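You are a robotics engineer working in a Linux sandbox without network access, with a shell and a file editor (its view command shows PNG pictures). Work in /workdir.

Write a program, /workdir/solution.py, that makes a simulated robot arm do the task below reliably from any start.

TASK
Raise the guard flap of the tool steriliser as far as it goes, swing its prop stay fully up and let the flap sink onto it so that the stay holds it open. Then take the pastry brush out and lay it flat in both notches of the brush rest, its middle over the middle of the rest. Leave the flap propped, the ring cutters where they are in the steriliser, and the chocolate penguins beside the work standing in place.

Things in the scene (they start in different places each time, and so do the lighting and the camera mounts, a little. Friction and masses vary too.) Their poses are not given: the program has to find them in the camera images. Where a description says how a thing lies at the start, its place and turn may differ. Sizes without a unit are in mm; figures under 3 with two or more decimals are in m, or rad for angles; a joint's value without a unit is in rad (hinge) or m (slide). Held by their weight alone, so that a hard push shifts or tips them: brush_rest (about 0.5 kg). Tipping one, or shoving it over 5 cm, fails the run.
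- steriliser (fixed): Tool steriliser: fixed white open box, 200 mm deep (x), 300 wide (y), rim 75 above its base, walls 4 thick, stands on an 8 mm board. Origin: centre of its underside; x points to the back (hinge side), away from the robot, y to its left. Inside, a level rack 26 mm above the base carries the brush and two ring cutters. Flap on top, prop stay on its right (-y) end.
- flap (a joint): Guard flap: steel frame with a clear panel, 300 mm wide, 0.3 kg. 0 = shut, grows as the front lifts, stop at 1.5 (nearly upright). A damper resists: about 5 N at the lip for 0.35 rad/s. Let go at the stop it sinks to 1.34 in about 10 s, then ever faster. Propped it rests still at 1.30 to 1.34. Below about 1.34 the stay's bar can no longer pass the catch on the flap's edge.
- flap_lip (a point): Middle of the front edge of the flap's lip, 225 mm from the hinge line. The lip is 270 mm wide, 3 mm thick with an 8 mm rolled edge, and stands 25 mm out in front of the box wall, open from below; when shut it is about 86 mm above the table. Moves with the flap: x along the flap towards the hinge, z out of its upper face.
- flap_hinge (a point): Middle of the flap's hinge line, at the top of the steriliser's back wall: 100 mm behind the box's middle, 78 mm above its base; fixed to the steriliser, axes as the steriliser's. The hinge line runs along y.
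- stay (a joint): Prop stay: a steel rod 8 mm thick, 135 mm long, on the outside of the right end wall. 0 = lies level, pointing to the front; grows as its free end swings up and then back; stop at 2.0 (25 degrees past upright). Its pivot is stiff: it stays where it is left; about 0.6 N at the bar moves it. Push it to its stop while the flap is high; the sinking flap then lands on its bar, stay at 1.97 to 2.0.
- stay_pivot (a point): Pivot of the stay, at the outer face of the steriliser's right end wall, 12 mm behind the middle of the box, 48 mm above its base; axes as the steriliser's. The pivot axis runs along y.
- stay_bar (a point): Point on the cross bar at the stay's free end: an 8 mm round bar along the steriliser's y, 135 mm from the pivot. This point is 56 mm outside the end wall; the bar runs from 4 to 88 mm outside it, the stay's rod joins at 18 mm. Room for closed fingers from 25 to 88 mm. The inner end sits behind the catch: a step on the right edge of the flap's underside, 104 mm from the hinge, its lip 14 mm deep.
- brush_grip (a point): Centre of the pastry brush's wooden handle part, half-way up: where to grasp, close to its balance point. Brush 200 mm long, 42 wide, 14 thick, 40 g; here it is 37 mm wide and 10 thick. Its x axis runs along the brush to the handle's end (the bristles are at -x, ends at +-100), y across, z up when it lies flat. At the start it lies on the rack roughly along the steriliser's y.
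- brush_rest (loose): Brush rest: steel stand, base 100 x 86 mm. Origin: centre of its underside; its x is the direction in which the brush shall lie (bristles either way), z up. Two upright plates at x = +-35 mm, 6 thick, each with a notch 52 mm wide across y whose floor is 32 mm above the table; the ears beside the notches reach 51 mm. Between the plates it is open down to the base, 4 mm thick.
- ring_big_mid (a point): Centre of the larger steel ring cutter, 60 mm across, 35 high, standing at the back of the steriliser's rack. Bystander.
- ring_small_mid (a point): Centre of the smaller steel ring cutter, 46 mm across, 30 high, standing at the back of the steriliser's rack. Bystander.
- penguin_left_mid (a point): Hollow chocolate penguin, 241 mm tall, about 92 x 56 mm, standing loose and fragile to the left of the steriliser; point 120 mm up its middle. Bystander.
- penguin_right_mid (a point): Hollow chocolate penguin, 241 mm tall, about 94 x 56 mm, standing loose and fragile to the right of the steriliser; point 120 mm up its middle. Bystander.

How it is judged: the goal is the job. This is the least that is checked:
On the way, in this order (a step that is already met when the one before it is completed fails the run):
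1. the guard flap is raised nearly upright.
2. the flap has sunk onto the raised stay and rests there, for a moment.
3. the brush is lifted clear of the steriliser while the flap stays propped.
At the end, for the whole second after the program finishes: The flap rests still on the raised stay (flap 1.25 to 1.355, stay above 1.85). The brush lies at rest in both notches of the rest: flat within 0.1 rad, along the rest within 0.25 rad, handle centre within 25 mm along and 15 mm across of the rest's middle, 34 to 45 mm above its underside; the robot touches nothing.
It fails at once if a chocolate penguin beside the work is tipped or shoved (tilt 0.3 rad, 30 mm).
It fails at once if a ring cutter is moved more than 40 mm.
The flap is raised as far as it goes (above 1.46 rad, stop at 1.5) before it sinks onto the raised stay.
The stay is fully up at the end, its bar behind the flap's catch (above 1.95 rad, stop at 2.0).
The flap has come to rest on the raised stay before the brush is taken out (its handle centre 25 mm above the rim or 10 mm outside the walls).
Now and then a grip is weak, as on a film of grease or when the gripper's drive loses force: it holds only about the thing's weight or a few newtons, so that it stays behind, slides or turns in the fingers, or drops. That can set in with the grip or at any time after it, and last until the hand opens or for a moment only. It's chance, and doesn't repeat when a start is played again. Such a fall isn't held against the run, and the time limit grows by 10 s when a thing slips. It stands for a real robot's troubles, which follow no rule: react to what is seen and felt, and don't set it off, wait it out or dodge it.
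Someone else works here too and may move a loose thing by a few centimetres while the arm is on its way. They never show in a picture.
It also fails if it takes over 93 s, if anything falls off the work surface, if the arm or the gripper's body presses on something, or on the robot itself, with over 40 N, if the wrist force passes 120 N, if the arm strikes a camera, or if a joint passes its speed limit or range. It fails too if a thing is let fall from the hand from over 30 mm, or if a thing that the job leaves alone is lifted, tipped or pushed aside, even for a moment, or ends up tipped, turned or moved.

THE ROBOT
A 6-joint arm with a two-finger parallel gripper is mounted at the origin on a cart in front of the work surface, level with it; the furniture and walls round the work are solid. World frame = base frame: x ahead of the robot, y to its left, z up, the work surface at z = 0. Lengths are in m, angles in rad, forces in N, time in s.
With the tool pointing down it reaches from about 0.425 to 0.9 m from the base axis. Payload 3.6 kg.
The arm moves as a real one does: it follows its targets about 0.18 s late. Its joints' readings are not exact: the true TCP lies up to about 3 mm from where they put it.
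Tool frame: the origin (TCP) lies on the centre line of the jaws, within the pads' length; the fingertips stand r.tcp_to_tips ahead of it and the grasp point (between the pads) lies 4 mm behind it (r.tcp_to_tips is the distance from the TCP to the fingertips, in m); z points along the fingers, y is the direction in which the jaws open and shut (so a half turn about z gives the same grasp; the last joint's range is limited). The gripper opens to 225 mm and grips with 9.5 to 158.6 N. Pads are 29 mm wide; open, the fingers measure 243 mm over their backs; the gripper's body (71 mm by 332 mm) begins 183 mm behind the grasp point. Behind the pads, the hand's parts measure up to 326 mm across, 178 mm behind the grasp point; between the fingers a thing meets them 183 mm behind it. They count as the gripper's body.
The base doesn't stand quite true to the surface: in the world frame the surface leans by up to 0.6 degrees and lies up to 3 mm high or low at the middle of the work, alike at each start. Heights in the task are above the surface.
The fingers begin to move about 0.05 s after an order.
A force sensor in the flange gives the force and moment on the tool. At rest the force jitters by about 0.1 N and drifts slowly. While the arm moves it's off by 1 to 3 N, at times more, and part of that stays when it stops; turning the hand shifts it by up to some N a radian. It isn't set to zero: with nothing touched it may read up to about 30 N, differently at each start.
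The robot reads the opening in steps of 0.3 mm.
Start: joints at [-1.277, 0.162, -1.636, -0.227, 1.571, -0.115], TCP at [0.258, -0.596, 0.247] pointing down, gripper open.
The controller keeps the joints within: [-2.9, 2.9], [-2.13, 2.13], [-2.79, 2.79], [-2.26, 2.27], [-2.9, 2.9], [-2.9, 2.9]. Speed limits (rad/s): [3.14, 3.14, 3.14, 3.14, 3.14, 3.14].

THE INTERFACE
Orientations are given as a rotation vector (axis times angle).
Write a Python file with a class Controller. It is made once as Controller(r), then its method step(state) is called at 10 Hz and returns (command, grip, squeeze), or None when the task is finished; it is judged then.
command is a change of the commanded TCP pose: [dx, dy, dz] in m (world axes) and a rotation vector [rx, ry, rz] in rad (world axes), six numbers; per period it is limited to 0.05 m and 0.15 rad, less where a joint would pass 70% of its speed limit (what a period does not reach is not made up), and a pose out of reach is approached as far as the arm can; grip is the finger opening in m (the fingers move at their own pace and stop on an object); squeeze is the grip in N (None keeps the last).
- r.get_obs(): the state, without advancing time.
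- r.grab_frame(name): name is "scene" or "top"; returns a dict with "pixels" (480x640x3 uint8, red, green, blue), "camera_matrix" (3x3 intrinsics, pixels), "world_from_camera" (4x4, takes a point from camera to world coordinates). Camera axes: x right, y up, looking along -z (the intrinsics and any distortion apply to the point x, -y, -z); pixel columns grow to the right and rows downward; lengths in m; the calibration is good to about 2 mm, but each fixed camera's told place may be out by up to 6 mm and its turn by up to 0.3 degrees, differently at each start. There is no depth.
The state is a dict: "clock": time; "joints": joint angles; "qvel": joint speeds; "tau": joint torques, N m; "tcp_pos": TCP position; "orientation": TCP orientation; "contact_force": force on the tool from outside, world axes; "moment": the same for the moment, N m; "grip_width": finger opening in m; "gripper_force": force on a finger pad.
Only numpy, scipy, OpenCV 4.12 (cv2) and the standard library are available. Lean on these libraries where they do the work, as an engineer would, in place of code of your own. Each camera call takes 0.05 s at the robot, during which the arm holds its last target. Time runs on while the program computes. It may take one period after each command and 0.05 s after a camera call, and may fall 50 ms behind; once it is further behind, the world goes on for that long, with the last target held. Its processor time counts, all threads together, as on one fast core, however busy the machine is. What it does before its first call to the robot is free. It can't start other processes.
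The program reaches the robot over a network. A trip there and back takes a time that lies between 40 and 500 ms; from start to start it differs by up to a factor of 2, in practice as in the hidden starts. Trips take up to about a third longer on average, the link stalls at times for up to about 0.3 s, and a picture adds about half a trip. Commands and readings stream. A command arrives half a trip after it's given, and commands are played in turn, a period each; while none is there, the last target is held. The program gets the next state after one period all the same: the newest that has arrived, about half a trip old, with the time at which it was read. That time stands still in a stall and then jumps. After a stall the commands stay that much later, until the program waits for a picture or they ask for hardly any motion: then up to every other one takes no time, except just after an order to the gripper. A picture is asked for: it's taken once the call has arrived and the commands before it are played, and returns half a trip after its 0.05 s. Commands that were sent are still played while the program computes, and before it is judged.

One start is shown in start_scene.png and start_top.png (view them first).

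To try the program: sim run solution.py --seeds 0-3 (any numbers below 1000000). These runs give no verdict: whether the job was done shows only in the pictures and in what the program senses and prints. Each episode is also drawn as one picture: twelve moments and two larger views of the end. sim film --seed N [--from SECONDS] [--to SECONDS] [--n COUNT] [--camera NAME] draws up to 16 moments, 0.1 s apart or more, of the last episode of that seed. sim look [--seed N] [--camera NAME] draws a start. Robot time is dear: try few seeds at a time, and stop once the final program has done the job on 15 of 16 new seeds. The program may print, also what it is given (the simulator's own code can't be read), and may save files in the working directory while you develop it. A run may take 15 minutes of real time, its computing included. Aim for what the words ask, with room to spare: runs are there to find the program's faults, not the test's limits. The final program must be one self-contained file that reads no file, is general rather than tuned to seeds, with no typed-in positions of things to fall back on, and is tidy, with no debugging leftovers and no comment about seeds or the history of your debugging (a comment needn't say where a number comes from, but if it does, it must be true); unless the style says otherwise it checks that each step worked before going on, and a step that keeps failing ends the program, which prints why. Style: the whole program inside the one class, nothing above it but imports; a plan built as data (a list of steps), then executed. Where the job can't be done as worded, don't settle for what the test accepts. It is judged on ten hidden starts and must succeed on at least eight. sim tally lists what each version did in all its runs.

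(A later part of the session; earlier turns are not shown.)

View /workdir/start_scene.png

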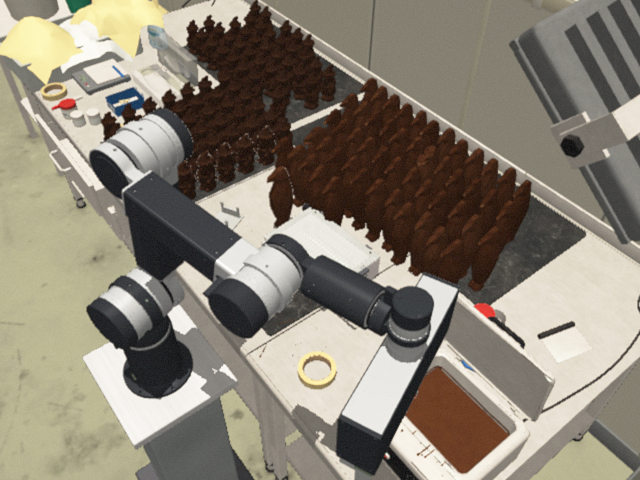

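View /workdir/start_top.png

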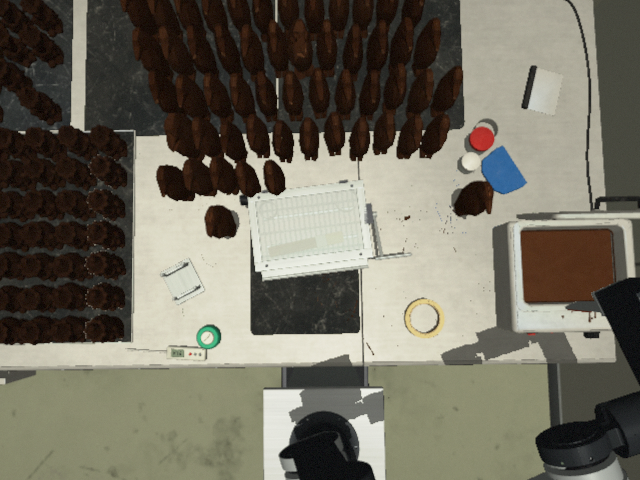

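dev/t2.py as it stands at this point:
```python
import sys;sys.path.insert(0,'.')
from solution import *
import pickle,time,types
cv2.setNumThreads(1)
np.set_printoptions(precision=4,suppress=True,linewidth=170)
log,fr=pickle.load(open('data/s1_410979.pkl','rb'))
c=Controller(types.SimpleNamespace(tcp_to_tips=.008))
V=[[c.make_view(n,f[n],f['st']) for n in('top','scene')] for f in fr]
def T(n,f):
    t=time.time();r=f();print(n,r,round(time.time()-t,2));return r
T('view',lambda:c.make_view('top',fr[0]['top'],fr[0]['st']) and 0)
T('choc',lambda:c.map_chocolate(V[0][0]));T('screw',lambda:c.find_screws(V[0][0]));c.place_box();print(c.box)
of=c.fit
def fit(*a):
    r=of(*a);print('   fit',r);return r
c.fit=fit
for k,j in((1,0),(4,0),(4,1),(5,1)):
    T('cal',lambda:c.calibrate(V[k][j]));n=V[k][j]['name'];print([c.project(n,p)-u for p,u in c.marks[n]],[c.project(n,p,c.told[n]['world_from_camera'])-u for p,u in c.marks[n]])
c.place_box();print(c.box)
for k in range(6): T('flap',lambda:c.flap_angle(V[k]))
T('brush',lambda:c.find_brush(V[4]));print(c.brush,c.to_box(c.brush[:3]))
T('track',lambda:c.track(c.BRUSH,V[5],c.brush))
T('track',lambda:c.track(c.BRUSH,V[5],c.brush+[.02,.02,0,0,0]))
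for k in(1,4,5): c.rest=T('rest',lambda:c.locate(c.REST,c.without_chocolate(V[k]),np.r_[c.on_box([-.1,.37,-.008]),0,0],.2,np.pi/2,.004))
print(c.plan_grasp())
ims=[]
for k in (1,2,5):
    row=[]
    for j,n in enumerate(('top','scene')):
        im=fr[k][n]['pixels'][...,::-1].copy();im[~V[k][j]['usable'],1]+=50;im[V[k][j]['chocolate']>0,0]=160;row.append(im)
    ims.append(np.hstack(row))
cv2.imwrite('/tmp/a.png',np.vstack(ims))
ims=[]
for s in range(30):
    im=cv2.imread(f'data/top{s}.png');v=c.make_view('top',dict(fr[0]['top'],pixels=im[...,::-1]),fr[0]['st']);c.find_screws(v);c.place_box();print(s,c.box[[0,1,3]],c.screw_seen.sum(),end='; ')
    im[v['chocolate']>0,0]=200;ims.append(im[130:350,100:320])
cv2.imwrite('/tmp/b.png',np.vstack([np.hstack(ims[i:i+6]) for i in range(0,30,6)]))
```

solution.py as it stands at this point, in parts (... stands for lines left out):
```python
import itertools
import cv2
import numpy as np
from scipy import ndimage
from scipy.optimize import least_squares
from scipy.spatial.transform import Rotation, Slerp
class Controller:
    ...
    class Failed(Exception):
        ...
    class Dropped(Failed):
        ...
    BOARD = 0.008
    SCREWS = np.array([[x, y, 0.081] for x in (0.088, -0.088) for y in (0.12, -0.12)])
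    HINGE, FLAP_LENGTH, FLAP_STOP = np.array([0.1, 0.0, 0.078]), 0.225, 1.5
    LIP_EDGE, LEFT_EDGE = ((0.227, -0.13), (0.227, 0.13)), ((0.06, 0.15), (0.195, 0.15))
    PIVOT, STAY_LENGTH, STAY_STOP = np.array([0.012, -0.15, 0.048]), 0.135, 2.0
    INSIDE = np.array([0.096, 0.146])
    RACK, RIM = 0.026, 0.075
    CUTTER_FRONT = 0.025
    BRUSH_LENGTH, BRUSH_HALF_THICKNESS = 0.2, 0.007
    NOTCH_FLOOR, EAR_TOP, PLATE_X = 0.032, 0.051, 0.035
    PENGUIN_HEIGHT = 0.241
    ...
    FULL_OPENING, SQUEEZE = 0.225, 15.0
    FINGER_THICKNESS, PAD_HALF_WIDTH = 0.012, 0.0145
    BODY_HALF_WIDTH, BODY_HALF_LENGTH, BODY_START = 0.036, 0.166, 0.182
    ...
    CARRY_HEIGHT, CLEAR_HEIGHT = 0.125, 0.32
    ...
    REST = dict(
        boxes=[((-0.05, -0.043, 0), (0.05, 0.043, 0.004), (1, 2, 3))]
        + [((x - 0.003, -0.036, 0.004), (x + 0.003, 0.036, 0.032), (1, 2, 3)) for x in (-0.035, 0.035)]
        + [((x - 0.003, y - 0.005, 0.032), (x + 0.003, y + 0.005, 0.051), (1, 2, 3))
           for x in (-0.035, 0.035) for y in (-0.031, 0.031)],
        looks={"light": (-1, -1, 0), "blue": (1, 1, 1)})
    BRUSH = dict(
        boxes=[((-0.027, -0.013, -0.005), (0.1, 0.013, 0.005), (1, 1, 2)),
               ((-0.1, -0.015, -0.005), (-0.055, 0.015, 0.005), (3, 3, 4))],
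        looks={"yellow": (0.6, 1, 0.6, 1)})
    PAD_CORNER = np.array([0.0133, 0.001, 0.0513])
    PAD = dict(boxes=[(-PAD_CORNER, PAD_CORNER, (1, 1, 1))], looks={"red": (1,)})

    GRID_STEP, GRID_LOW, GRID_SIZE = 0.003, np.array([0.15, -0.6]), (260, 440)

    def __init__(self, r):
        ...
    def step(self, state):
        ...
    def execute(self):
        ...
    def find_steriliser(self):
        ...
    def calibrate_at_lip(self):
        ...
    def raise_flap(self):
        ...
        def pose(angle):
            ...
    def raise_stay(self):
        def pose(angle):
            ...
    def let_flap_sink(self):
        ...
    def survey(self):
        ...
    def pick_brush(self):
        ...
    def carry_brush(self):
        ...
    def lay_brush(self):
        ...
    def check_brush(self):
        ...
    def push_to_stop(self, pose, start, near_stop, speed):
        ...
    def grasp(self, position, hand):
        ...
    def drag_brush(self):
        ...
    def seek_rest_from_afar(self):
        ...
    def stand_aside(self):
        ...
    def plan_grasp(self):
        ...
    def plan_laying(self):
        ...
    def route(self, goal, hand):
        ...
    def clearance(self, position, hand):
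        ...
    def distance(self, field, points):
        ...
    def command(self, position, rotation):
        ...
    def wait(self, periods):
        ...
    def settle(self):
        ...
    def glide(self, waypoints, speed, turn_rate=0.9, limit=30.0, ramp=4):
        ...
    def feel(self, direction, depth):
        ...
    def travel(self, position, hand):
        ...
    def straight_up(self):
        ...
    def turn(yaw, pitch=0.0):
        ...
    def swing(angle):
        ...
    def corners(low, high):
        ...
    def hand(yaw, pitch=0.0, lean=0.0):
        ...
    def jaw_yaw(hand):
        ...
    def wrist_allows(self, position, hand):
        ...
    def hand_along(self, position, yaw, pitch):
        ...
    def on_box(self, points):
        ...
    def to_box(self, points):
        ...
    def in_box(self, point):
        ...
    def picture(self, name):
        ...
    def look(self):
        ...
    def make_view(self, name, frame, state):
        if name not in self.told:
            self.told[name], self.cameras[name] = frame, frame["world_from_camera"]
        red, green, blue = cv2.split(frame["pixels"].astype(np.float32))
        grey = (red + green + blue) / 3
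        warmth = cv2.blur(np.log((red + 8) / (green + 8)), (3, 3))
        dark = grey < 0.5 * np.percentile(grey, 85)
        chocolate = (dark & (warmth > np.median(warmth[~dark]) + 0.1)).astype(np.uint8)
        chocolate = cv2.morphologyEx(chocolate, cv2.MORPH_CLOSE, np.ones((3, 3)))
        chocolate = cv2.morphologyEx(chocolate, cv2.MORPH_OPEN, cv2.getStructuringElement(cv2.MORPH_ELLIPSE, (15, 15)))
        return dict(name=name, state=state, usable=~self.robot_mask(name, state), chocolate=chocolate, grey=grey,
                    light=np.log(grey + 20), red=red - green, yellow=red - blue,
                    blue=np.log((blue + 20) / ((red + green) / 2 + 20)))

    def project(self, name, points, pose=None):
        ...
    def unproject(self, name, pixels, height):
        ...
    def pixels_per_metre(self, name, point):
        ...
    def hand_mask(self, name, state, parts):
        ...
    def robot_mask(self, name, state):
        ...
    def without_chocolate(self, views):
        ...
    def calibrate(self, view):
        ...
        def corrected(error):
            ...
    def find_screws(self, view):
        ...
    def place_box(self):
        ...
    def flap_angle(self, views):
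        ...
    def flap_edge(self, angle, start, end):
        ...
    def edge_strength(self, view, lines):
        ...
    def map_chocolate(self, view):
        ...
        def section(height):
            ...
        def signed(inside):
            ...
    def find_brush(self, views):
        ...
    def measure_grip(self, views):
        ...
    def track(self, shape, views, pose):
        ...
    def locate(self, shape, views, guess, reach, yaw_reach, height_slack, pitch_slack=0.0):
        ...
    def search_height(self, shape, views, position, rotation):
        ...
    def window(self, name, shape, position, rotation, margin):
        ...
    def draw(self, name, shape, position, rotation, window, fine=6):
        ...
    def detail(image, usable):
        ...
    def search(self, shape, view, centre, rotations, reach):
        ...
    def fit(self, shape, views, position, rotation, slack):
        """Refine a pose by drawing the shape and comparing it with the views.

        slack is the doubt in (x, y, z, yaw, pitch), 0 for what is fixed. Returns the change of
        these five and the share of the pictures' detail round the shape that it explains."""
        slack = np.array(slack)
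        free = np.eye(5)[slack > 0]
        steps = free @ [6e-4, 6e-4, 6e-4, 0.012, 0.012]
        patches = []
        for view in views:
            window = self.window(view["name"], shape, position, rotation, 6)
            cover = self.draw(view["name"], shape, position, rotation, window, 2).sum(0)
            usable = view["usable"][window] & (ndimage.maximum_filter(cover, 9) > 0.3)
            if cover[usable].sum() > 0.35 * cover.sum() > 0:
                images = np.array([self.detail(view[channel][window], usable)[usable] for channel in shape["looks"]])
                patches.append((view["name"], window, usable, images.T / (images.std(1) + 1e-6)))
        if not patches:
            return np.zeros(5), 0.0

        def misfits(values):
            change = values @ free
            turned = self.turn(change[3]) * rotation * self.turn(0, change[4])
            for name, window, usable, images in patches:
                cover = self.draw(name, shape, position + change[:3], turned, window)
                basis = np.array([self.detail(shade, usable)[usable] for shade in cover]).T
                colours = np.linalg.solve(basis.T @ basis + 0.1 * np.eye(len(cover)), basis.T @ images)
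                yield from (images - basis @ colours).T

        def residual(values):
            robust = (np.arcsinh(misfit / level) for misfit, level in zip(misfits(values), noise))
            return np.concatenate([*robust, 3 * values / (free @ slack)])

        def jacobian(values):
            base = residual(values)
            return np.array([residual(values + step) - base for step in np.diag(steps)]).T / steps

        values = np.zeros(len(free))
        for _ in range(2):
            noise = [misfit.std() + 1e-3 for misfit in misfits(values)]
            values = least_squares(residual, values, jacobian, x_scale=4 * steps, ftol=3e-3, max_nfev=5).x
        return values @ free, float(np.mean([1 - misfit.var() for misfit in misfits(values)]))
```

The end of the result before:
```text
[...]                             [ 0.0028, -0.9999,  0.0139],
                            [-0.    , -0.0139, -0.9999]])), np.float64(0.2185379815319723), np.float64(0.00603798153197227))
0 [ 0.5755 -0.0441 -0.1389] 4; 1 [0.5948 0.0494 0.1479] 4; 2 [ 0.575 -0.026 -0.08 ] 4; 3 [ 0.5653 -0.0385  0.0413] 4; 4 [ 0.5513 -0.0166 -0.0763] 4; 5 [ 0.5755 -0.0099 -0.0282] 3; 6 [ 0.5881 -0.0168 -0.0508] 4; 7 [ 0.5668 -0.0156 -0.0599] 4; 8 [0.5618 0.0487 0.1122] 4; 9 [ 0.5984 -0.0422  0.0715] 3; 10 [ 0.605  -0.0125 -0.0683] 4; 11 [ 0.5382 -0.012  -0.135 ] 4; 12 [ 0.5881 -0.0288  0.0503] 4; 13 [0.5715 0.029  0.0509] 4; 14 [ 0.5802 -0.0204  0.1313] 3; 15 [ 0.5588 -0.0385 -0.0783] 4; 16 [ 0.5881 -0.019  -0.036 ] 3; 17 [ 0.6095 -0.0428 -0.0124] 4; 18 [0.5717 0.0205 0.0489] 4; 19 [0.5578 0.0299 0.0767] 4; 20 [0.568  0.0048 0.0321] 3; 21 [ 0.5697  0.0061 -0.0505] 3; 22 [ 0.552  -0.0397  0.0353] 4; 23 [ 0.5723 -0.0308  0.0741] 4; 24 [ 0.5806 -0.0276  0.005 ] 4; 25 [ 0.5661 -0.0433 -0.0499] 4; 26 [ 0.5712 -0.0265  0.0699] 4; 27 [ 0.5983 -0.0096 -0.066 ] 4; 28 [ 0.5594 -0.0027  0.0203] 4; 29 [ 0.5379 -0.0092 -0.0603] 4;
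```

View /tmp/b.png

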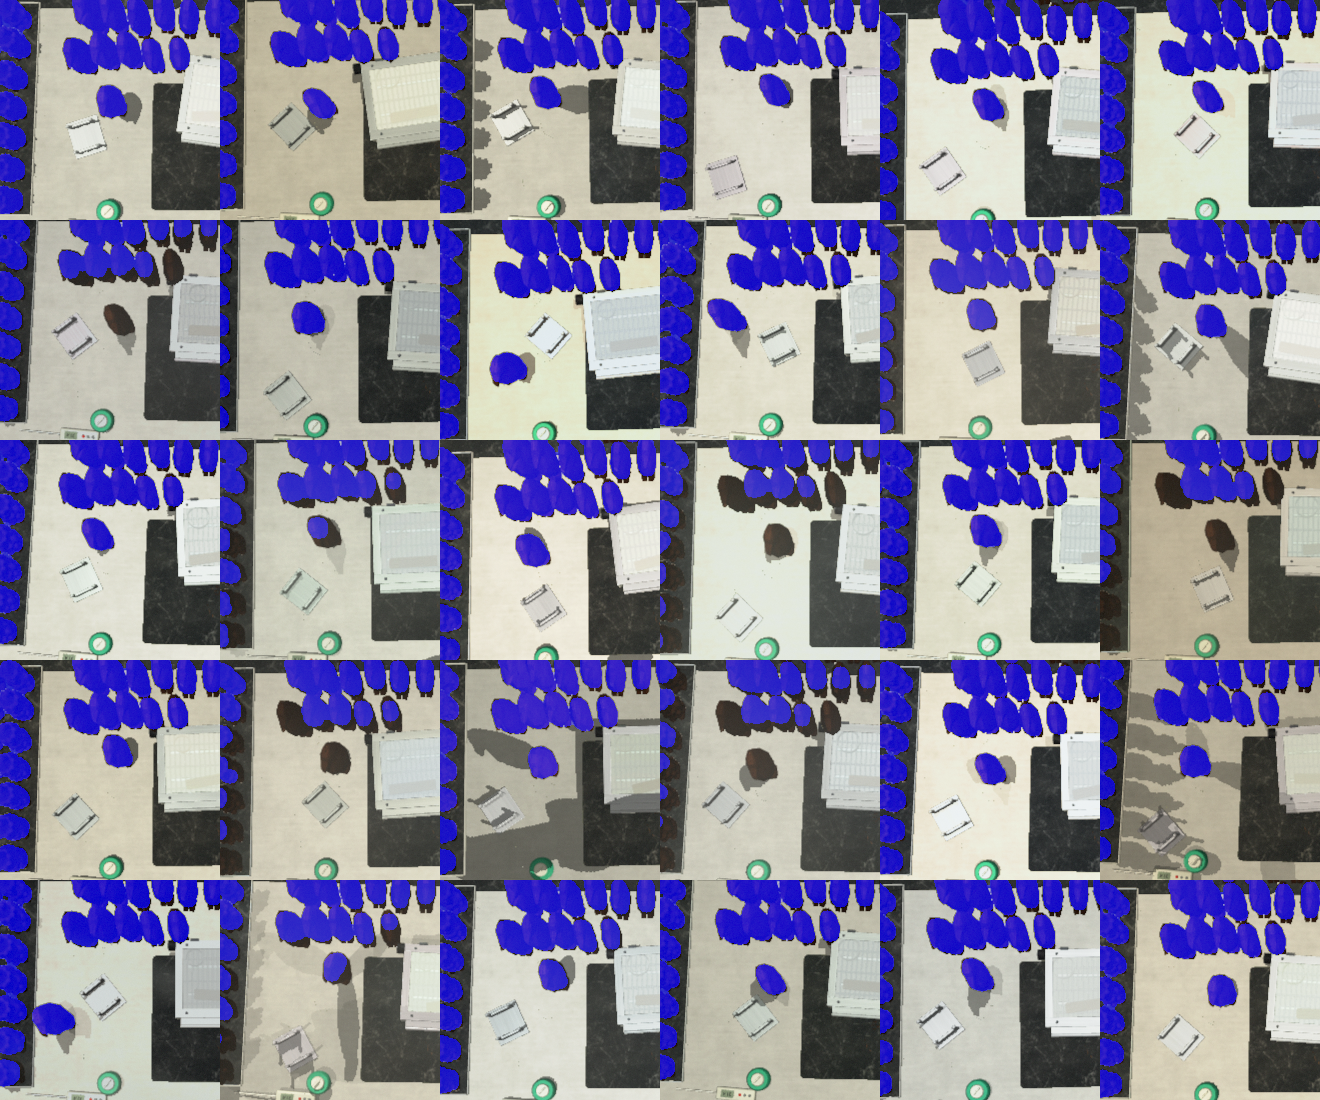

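```bash
cd /workdir; python3 - <<'E'
s=open('solution.py').read()
a='''        warmth = cv2.blur(np.log((red + 8) / (green + 8)), (3, 3))
        dark = grey < 0.5 * np.percentile(grey, 85)
        chocolate = (dark & (warmth > np.median(warmth[~dark]) + 0.1)).astype(np.uint8)
'''
b='''        black, white = np.percentile(grey[::4, ::4], (1, 85))
        warmth = cv2.blur((red - green) / (np.maximum(grey - black, 0) + 12), (3, 3))
        dark = grey < black + 0.4 * (white - black)
        chocolate = (dark & (warmth > np.median(warmth[~dark]) + 0.1)).astype(np.uint8)
'''
assert a in s;open('solution.py','w').write(s.replace(a,b))
t=open('dev/t2.py').read()
t=t.replace("ims=[]\nfor k in (1,2,5):","""def ov(k,n,P,ctr,h=50,Z=8):
    u0=c.project(n,ctr).round().astype(int)-h
    im=cv2.resize(fr[k][n]['pixels'][u0[1]:u0[1]+2*h,u0[0]:u0[0]+2*h,::-1],None,fx=Z,fy=Z,interpolation=cv2.INTER_CUBIC)
    for u in (c.project(n,P)-u0+.5)*Z: cv2.drawMarker(im,tuple(u.astype(int)),(0,0,255),0,10)
    return im
B=c.brush[:3]+c.turn(c.brush[3]).apply(np.vstack([c.corners(*b[:2])[1::2] for b in c.BRUSH['boxes']]))
rim=c.on_box(c.corners((-.1,-.15,0),(.1,.15,.075)))
cv2.imwrite('/tmp/c.png',np.vstack([np.hstack([ov(1,'scene',np.r_[c.on_box(c.SCREWS),rim],c.on_box([0,0,.07]),66,6),ov(4,'scene',np.r_[B,rim],c.on_box([0,0,.05]),66,6)]),np.hstack([ov(4,'top',np.r_[B,rim],c.on_box([0,0,.05]),66,6),ov(4,'scene',[[.342,-.275,0]],[.342,-.275,0],33,12)])]))
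ims=[]
for k in (1,2,5):""")
open('dev/t2.py','w').write(t)
E
OMP_NUM_THREADS=1 python3 dev/t2.py >/dev/null
```

View /tmp/c.png

View /tmp/b.png

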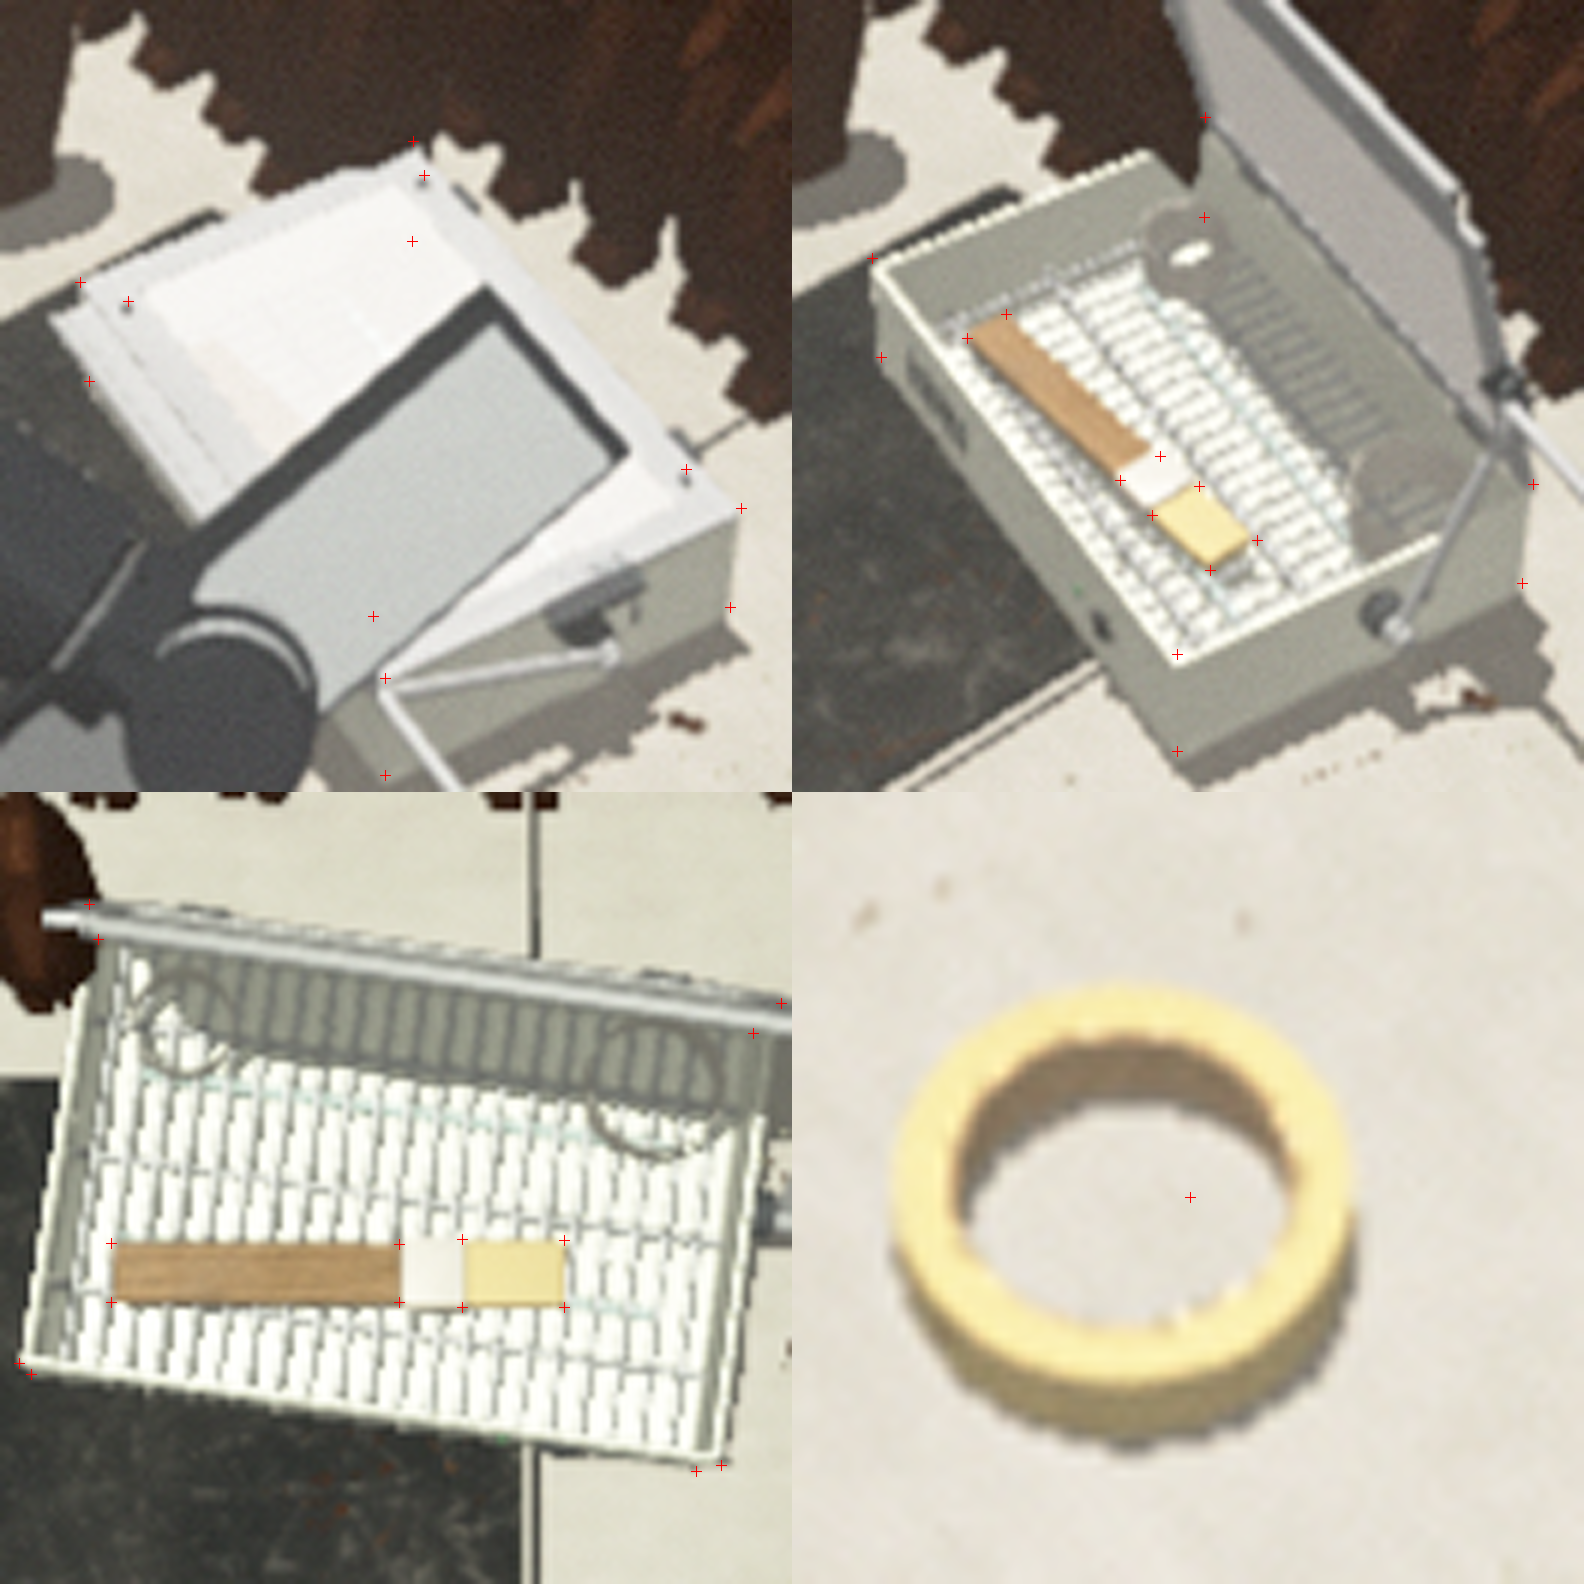

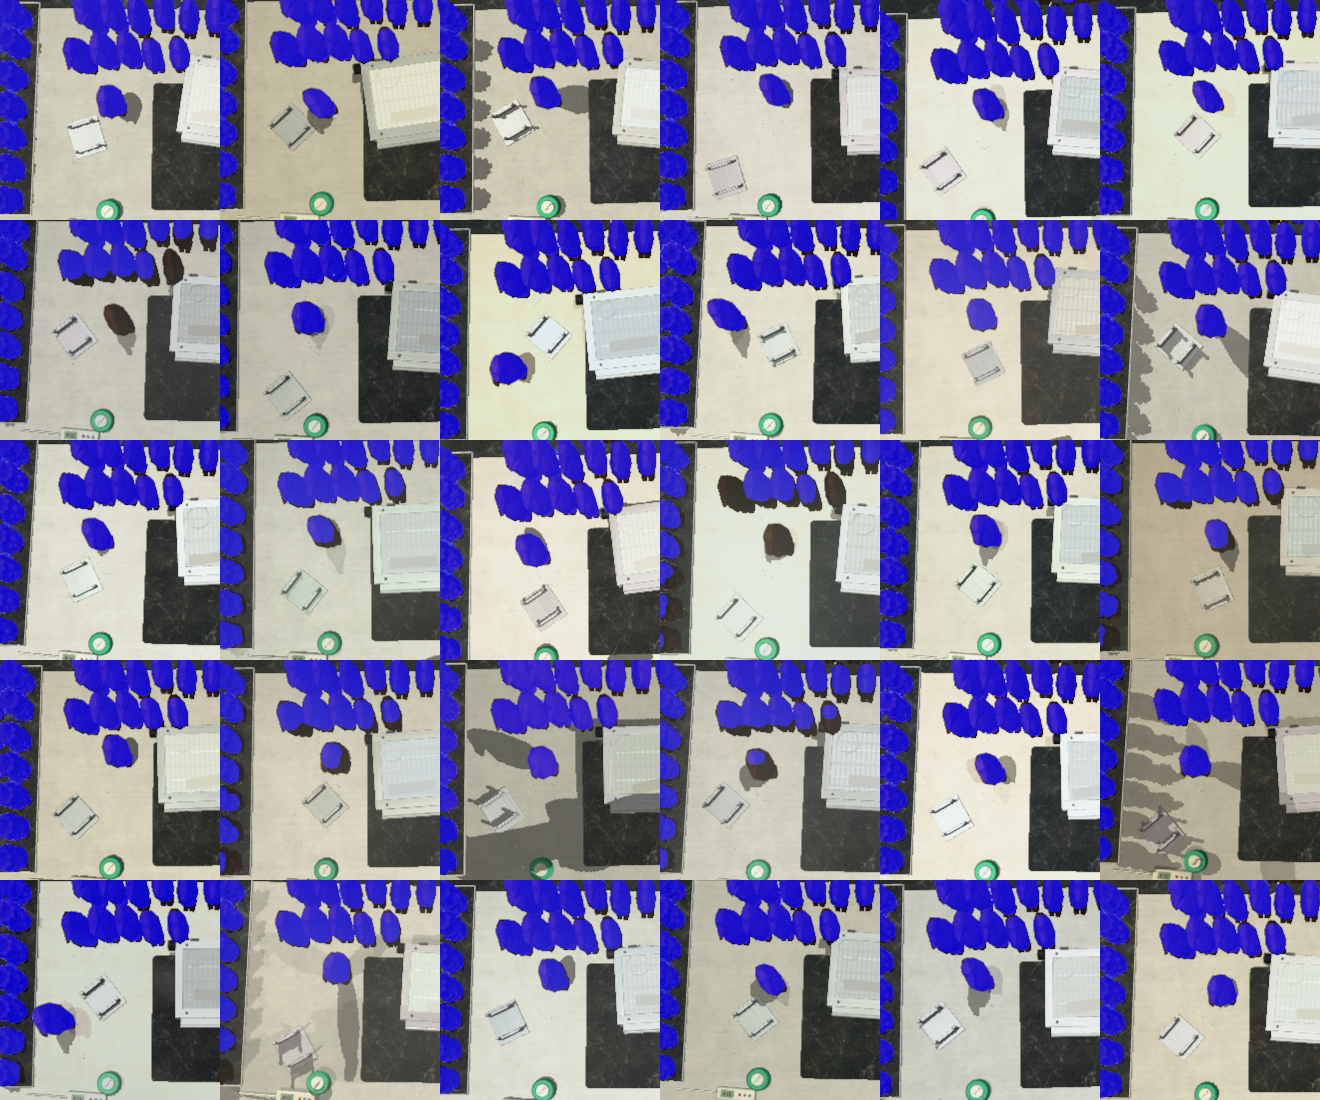

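```bash
cd /workdir; cat > dev/t4.py <<'E'
import sys;sys.path.insert(0,'.')
from solution import *
import pickle,time,types
np.set_printoptions(precision=4,suppress=True,linewidth=170)
log,fr=pickle.load(open('data/s1_410979.pkl','rb'))
c=Controller(types.SimpleNamespace(tcp_to_tips=.008))
V=[[c.make_view(n,f[n],f['st']) for n in('top','scene')] for f in fr]
for k,j in((1,0),(4,0),(4,1),(5,1)): c.calibrate(V[k][j])
for w,w2,h,h2 in [(.013,.015,.005,.005),(.013,.015,.0035,.003),(.0125,.014,.0035,.003),(.0125,.014,.005,.004),(.012,.0135,.0035,.003),(.0125,.014,.002,.002)]:
  for sh in (((1,1,2),(3,3,4),4),((0,0,1),(0,0,2),2)):
    S=dict(boxes=[((-.027,-w,-h),(.1,w,h),sh[0]),((-.1,-w2,-h2),(-.055,w2,h2),sh[1])],looks={'yellow':(1,)*sh[2]})
    print(w,w2,h,h2,sh[2],*c.fit(S,V[4],np.array([.54,-.018,.036]),c.turn(1.575),[.02,.02,.02,.3,.1]))
for s,p in ((6,(219,218)),(15,(219,230)),(21,(220,233)),(17,(218,224)),(0,(211,232)),(20,(203,233))):
    im=cv2.imread(f'data/top{s}.png')[...,::-1].astype(float);g=im.mean(2)
    print(s,np.percentile(g,(1,85)),[im[y-3:y+3,x-3:x+3].mean((0,1)).round() for x,y in (p,(p[0]+4,p[1]+6),(300,310),(390,320),(228,310))])
E
python3 dev/t4.py
```

```text
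0.013 0.015 0.005 0.005 4 [ 0.0006 -0.0001 -0.0027 -0.0029 -0.0072] 0.839916351142415
0.013 0.015 0.005 0.005 2 [ 0.0007 -0.0003 -0.004   0.001   0.0189] 0.8047914666145092
0.013 0.015 0.0035 0.003 4 [ 0.0006 -0.     -0.0024 -0.0024 -0.0018] 0.8679922647542557
0.013 0.015 0.0035 0.003 2 [ 0.0009 -0.0003 -0.0042  0.0016  0.0169] 0.8463227664341341
0.0125 0.014 0.0035 0.003 4 [ 0.0011  0.0004 -0.0035 -0.0041 -0.0185] 0.8763984849935371
0.0125 0.014 0.0035 0.003 2 [ 0.0011 -0.0003 -0.0042  0.0053  0.0082] 0.8087374185355314
0.0125 0.014 0.005 0.004 4 [ 0.0011 -0.0004 -0.0026 -0.0039 -0.0176] 0.8448721732429507
0.0125 0.014 0.005 0.004 2 [ 0.0007 -0.0003 -0.0045  0.0026 -0.005 ] 0.81538685608434
0.012 0.0135 0.0035 0.003 4 [ 0.0012  0.0009 -0.0034 -0.0028 -0.0131] 0.8548091307439625
0.012 0.0135 0.0035 0.003 2 [ 0.001  -0.0002 -0.0041  0.0055  0.0106] 0.7739346695082729
0.0125 0.014 0.002 0.002 4 [ 0.0008  0.0005 -0.0019 -0.0033 -0.0115] 0.8730185302443392
0.0125 0.014 0.002 0.002 2 [ 0.0008 -0.0003 -0.0028  0.0028  0.0048] 0.8283619676199863
6 [  8.6667 185.    ] [array([67., 62., 56.]), array([54., 49., 45.]), array([52., 53., 51.]), array([200., 198., 185.]), array([198., 196., 184.])]
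15 [ 14.     218.6667] [array([70., 66., 58.]), array([71., 68., 60.]), array([67., 70., 67.]), array([227., 232., 223.]), array([227., 232., 222.])]
21 [ 13.6667 199.    ] [array([211., 209., 194.]), array([209., 208., 193.]), array([62., 64., 60.]), array([188., 187., 173.]), array([209., 208., 193.])]
17 [ 11. 169.] [array([54., 45., 36.]), array([52., 45., 36.]), array([54., 55., 47.]), array([190., 179., 152.]), array([188., 177., 150.])]
0 [ 17.3333 195.3333] [array([36., 22., 14.]), array([37., 23., 14.]), array([54., 55., 51.]), array([211., 208., 188.]), array([210., 207., 189.])]
20 [ 18.3333 171.3333] [array([68., 42., 25.]), array([70., 43., 26.]), array([48., 49., 45.]), array([108., 107.,  97.]), array([101., 100.,  91.])]
```

```bash
cd /workdir; python3 - <<'E'
s=open('solution.py').read()
def rep(a,b):
    global s
    assert s.count(a)==1,(s.count(a),a)
    s=s.replace(a,b)
rep('''cv2.blur((red - green) / (np.maximum(grey - black, 0) + 12), (3, 3))''','''cv2.blur((red - green) / (grey + 5), (5, 5))''')
rep("np.median(warmth[~dark]) + 0.1)","np.median(warmth[~dark]) + 0.025)")
rep('''((-0.027, -0.013, -0.005), (0.1, 0.013, 0.005), (1, 1, 2))''','''((-0.027, -0.0128, -0.0035), (0.1, 0.0128, 0.0035), (1, 1, 2))''')
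rep('''((-0.1, -0.015, -0.005), (-0.055, 0.015, 0.005), (3, 3, 4))''','''((-0.1, -0.0143, -0.003), (-0.055, 0.0143, 0.003), (1, 1, 3))''')
rep('(0.6, 1, 0.6, 1)','(0.5, 1, 1)')
a=s.index('        def residual(values):')
s=s[:a]+'''        def residual(values):
            robust = (np.arcsinh(misfit / level) for misfit, level in zip(misfits(values), noise))
            return np.concatenate([*robust, 3 * values / (free @ slack)])

        def jacobian(values):
            return np.array([residual(values + step) - residual(values - step) for step in np.diag(steps)]).T / steps / 2

        # The drawing changes in small jumps, so the slopes are taken over wide steps and reused.
        values = np.zeros(len(free))
        for _ in range(3):
            noise = [misfit.std() + 1e-3 for misfit in misfits(values)]
            inverse, start = np.linalg.pinv(jacobian(values)), values
            for _ in range(4):
                values = values - np.clip(inverse @ residual(values), -4 * steps, 4 * steps)
            if np.all(np.abs(values - start) < 2 * steps):
                break
        return values @ free, float(np.mean([1 - misfit.var() for misfit in misfits(values)]))
'''
rep("[6e-4, 6e-4, 6e-4, 0.012, 0.012]","[6e-4, 6e-4, 6e-4, 0.01, 0.01]")
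open('solution.py','w').write(s)
t=open('dev/t4.py').read();t=t[:t.index('for w,w2')]+'''
cv2.setNumThreads(1)
rng=np.random.default_rng(0)
for S,vs,p,sl in ((c.BRUSH,V[4],np.array([.541,-.018,.034,1.575,0]),[.02,.02,.01,.3,.1]),(c.REST,c.without_chocolate(V[1]),np.array([.487,.366,-.003,.31,0]),[.02,.02,.004,.3,0]),(c.REST,c.without_chocolate(V[4]),np.array([.487,.366,-.003,.31,0]),[.02,.02,.004,.3,0])):
  for i in range(5):
    q=p+rng.normal(size=5)*[.002,.002,.005,.04,0];t=time.time();d,ql=c.fit(S,vs,q[:3],c.turn(q[3]),sl);print(q,q+d,round(ql,2),round(time.time()-t,2))
'''
open('dev/t4.py','w').write(t)
E
export OMP_NUM_THREADS=1; python3 dev/t4.py; python3 dev/t2.py >/dev/null
```

View /tmp/b.png

```text
[ 0.5413 -0.0183  0.0372  1.5792  0.    ] [ 0.5411 -0.0182  0.033   1.5731 -0.005 ] 0.87 0.64
[ 0.5417 -0.0154  0.0387  1.5469  0.    ] [ 0.5409 -0.018   0.0337  1.5694 -0.0165] 0.87 0.62
[ 0.5398 -0.0179  0.0224  1.5662  0.    ] [ 0.5418 -0.0186  0.0267  1.5753  0.0127] 0.78 0.6
[ 0.5395 -0.0191  0.0324  1.5915  0.    ] [ 0.5403 -0.0181  0.0328  1.5767 -0.0018] 0.86 0.2
[ 0.5407 -0.0153  0.0307  1.5891  0.    ] [ 0.541  -0.0174  0.0324  1.57   -0.0151] 0.88 0.39
[ 0.4872  0.3645 -0.0076  0.2917  0.    ] [ 0.4867  0.3661 -0.0048  0.2934  0.    ] 0.66 0.38
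[ 0.485   0.3656 -0.0038  0.3316  0.    ] [ 0.4861  0.3666 -0.0034  0.3138  0.    ] 0.68 0.2
[ 0.4877  0.3647 -0.0036  0.3414  0.    ] [ 0.4867  0.3664 -0.0038  0.3047  0.    ] 0.68 0.38
[0.4845 0.369  0.0037 0.3413 0.    ] [ 0.4861  0.3668 -0.0025  0.3063  0.    ] 0.68 0.57
[0.4864 0.3689 0.0068 0.3821 0.    ] [0.4862 0.366  0.0007 0.3173 0.    ] 0.62 0.58
[ 0.4877  0.3636 -0.003   0.3363  0.    ] [ 0.4869  0.3662 -0.0025  0.3085  0.    ] 0.41 0.37
[0.4878 0.3669 0.0005 0.2626 0.    ] [ 0.4867  0.3667 -0.0018  0.2994  0.    ] 0.42 0.37
[0.4861 0.3637 0.0057 0.2902 0.    ] [ 0.4865  0.3664 -0.0012  0.3048  0.    ] 0.42 0.55
[0.4865 0.3692 0.0036 0.3353 0.    ] [ 0.4863  0.3668 -0.0009  0.3089  0.    ] 0.38 0.58
[0.4871 0.3674 0.002  0.2853 0.    ] [ 0.4865  0.3668 -0.0011  0.3059  0.    ] 0.42 0.39
```

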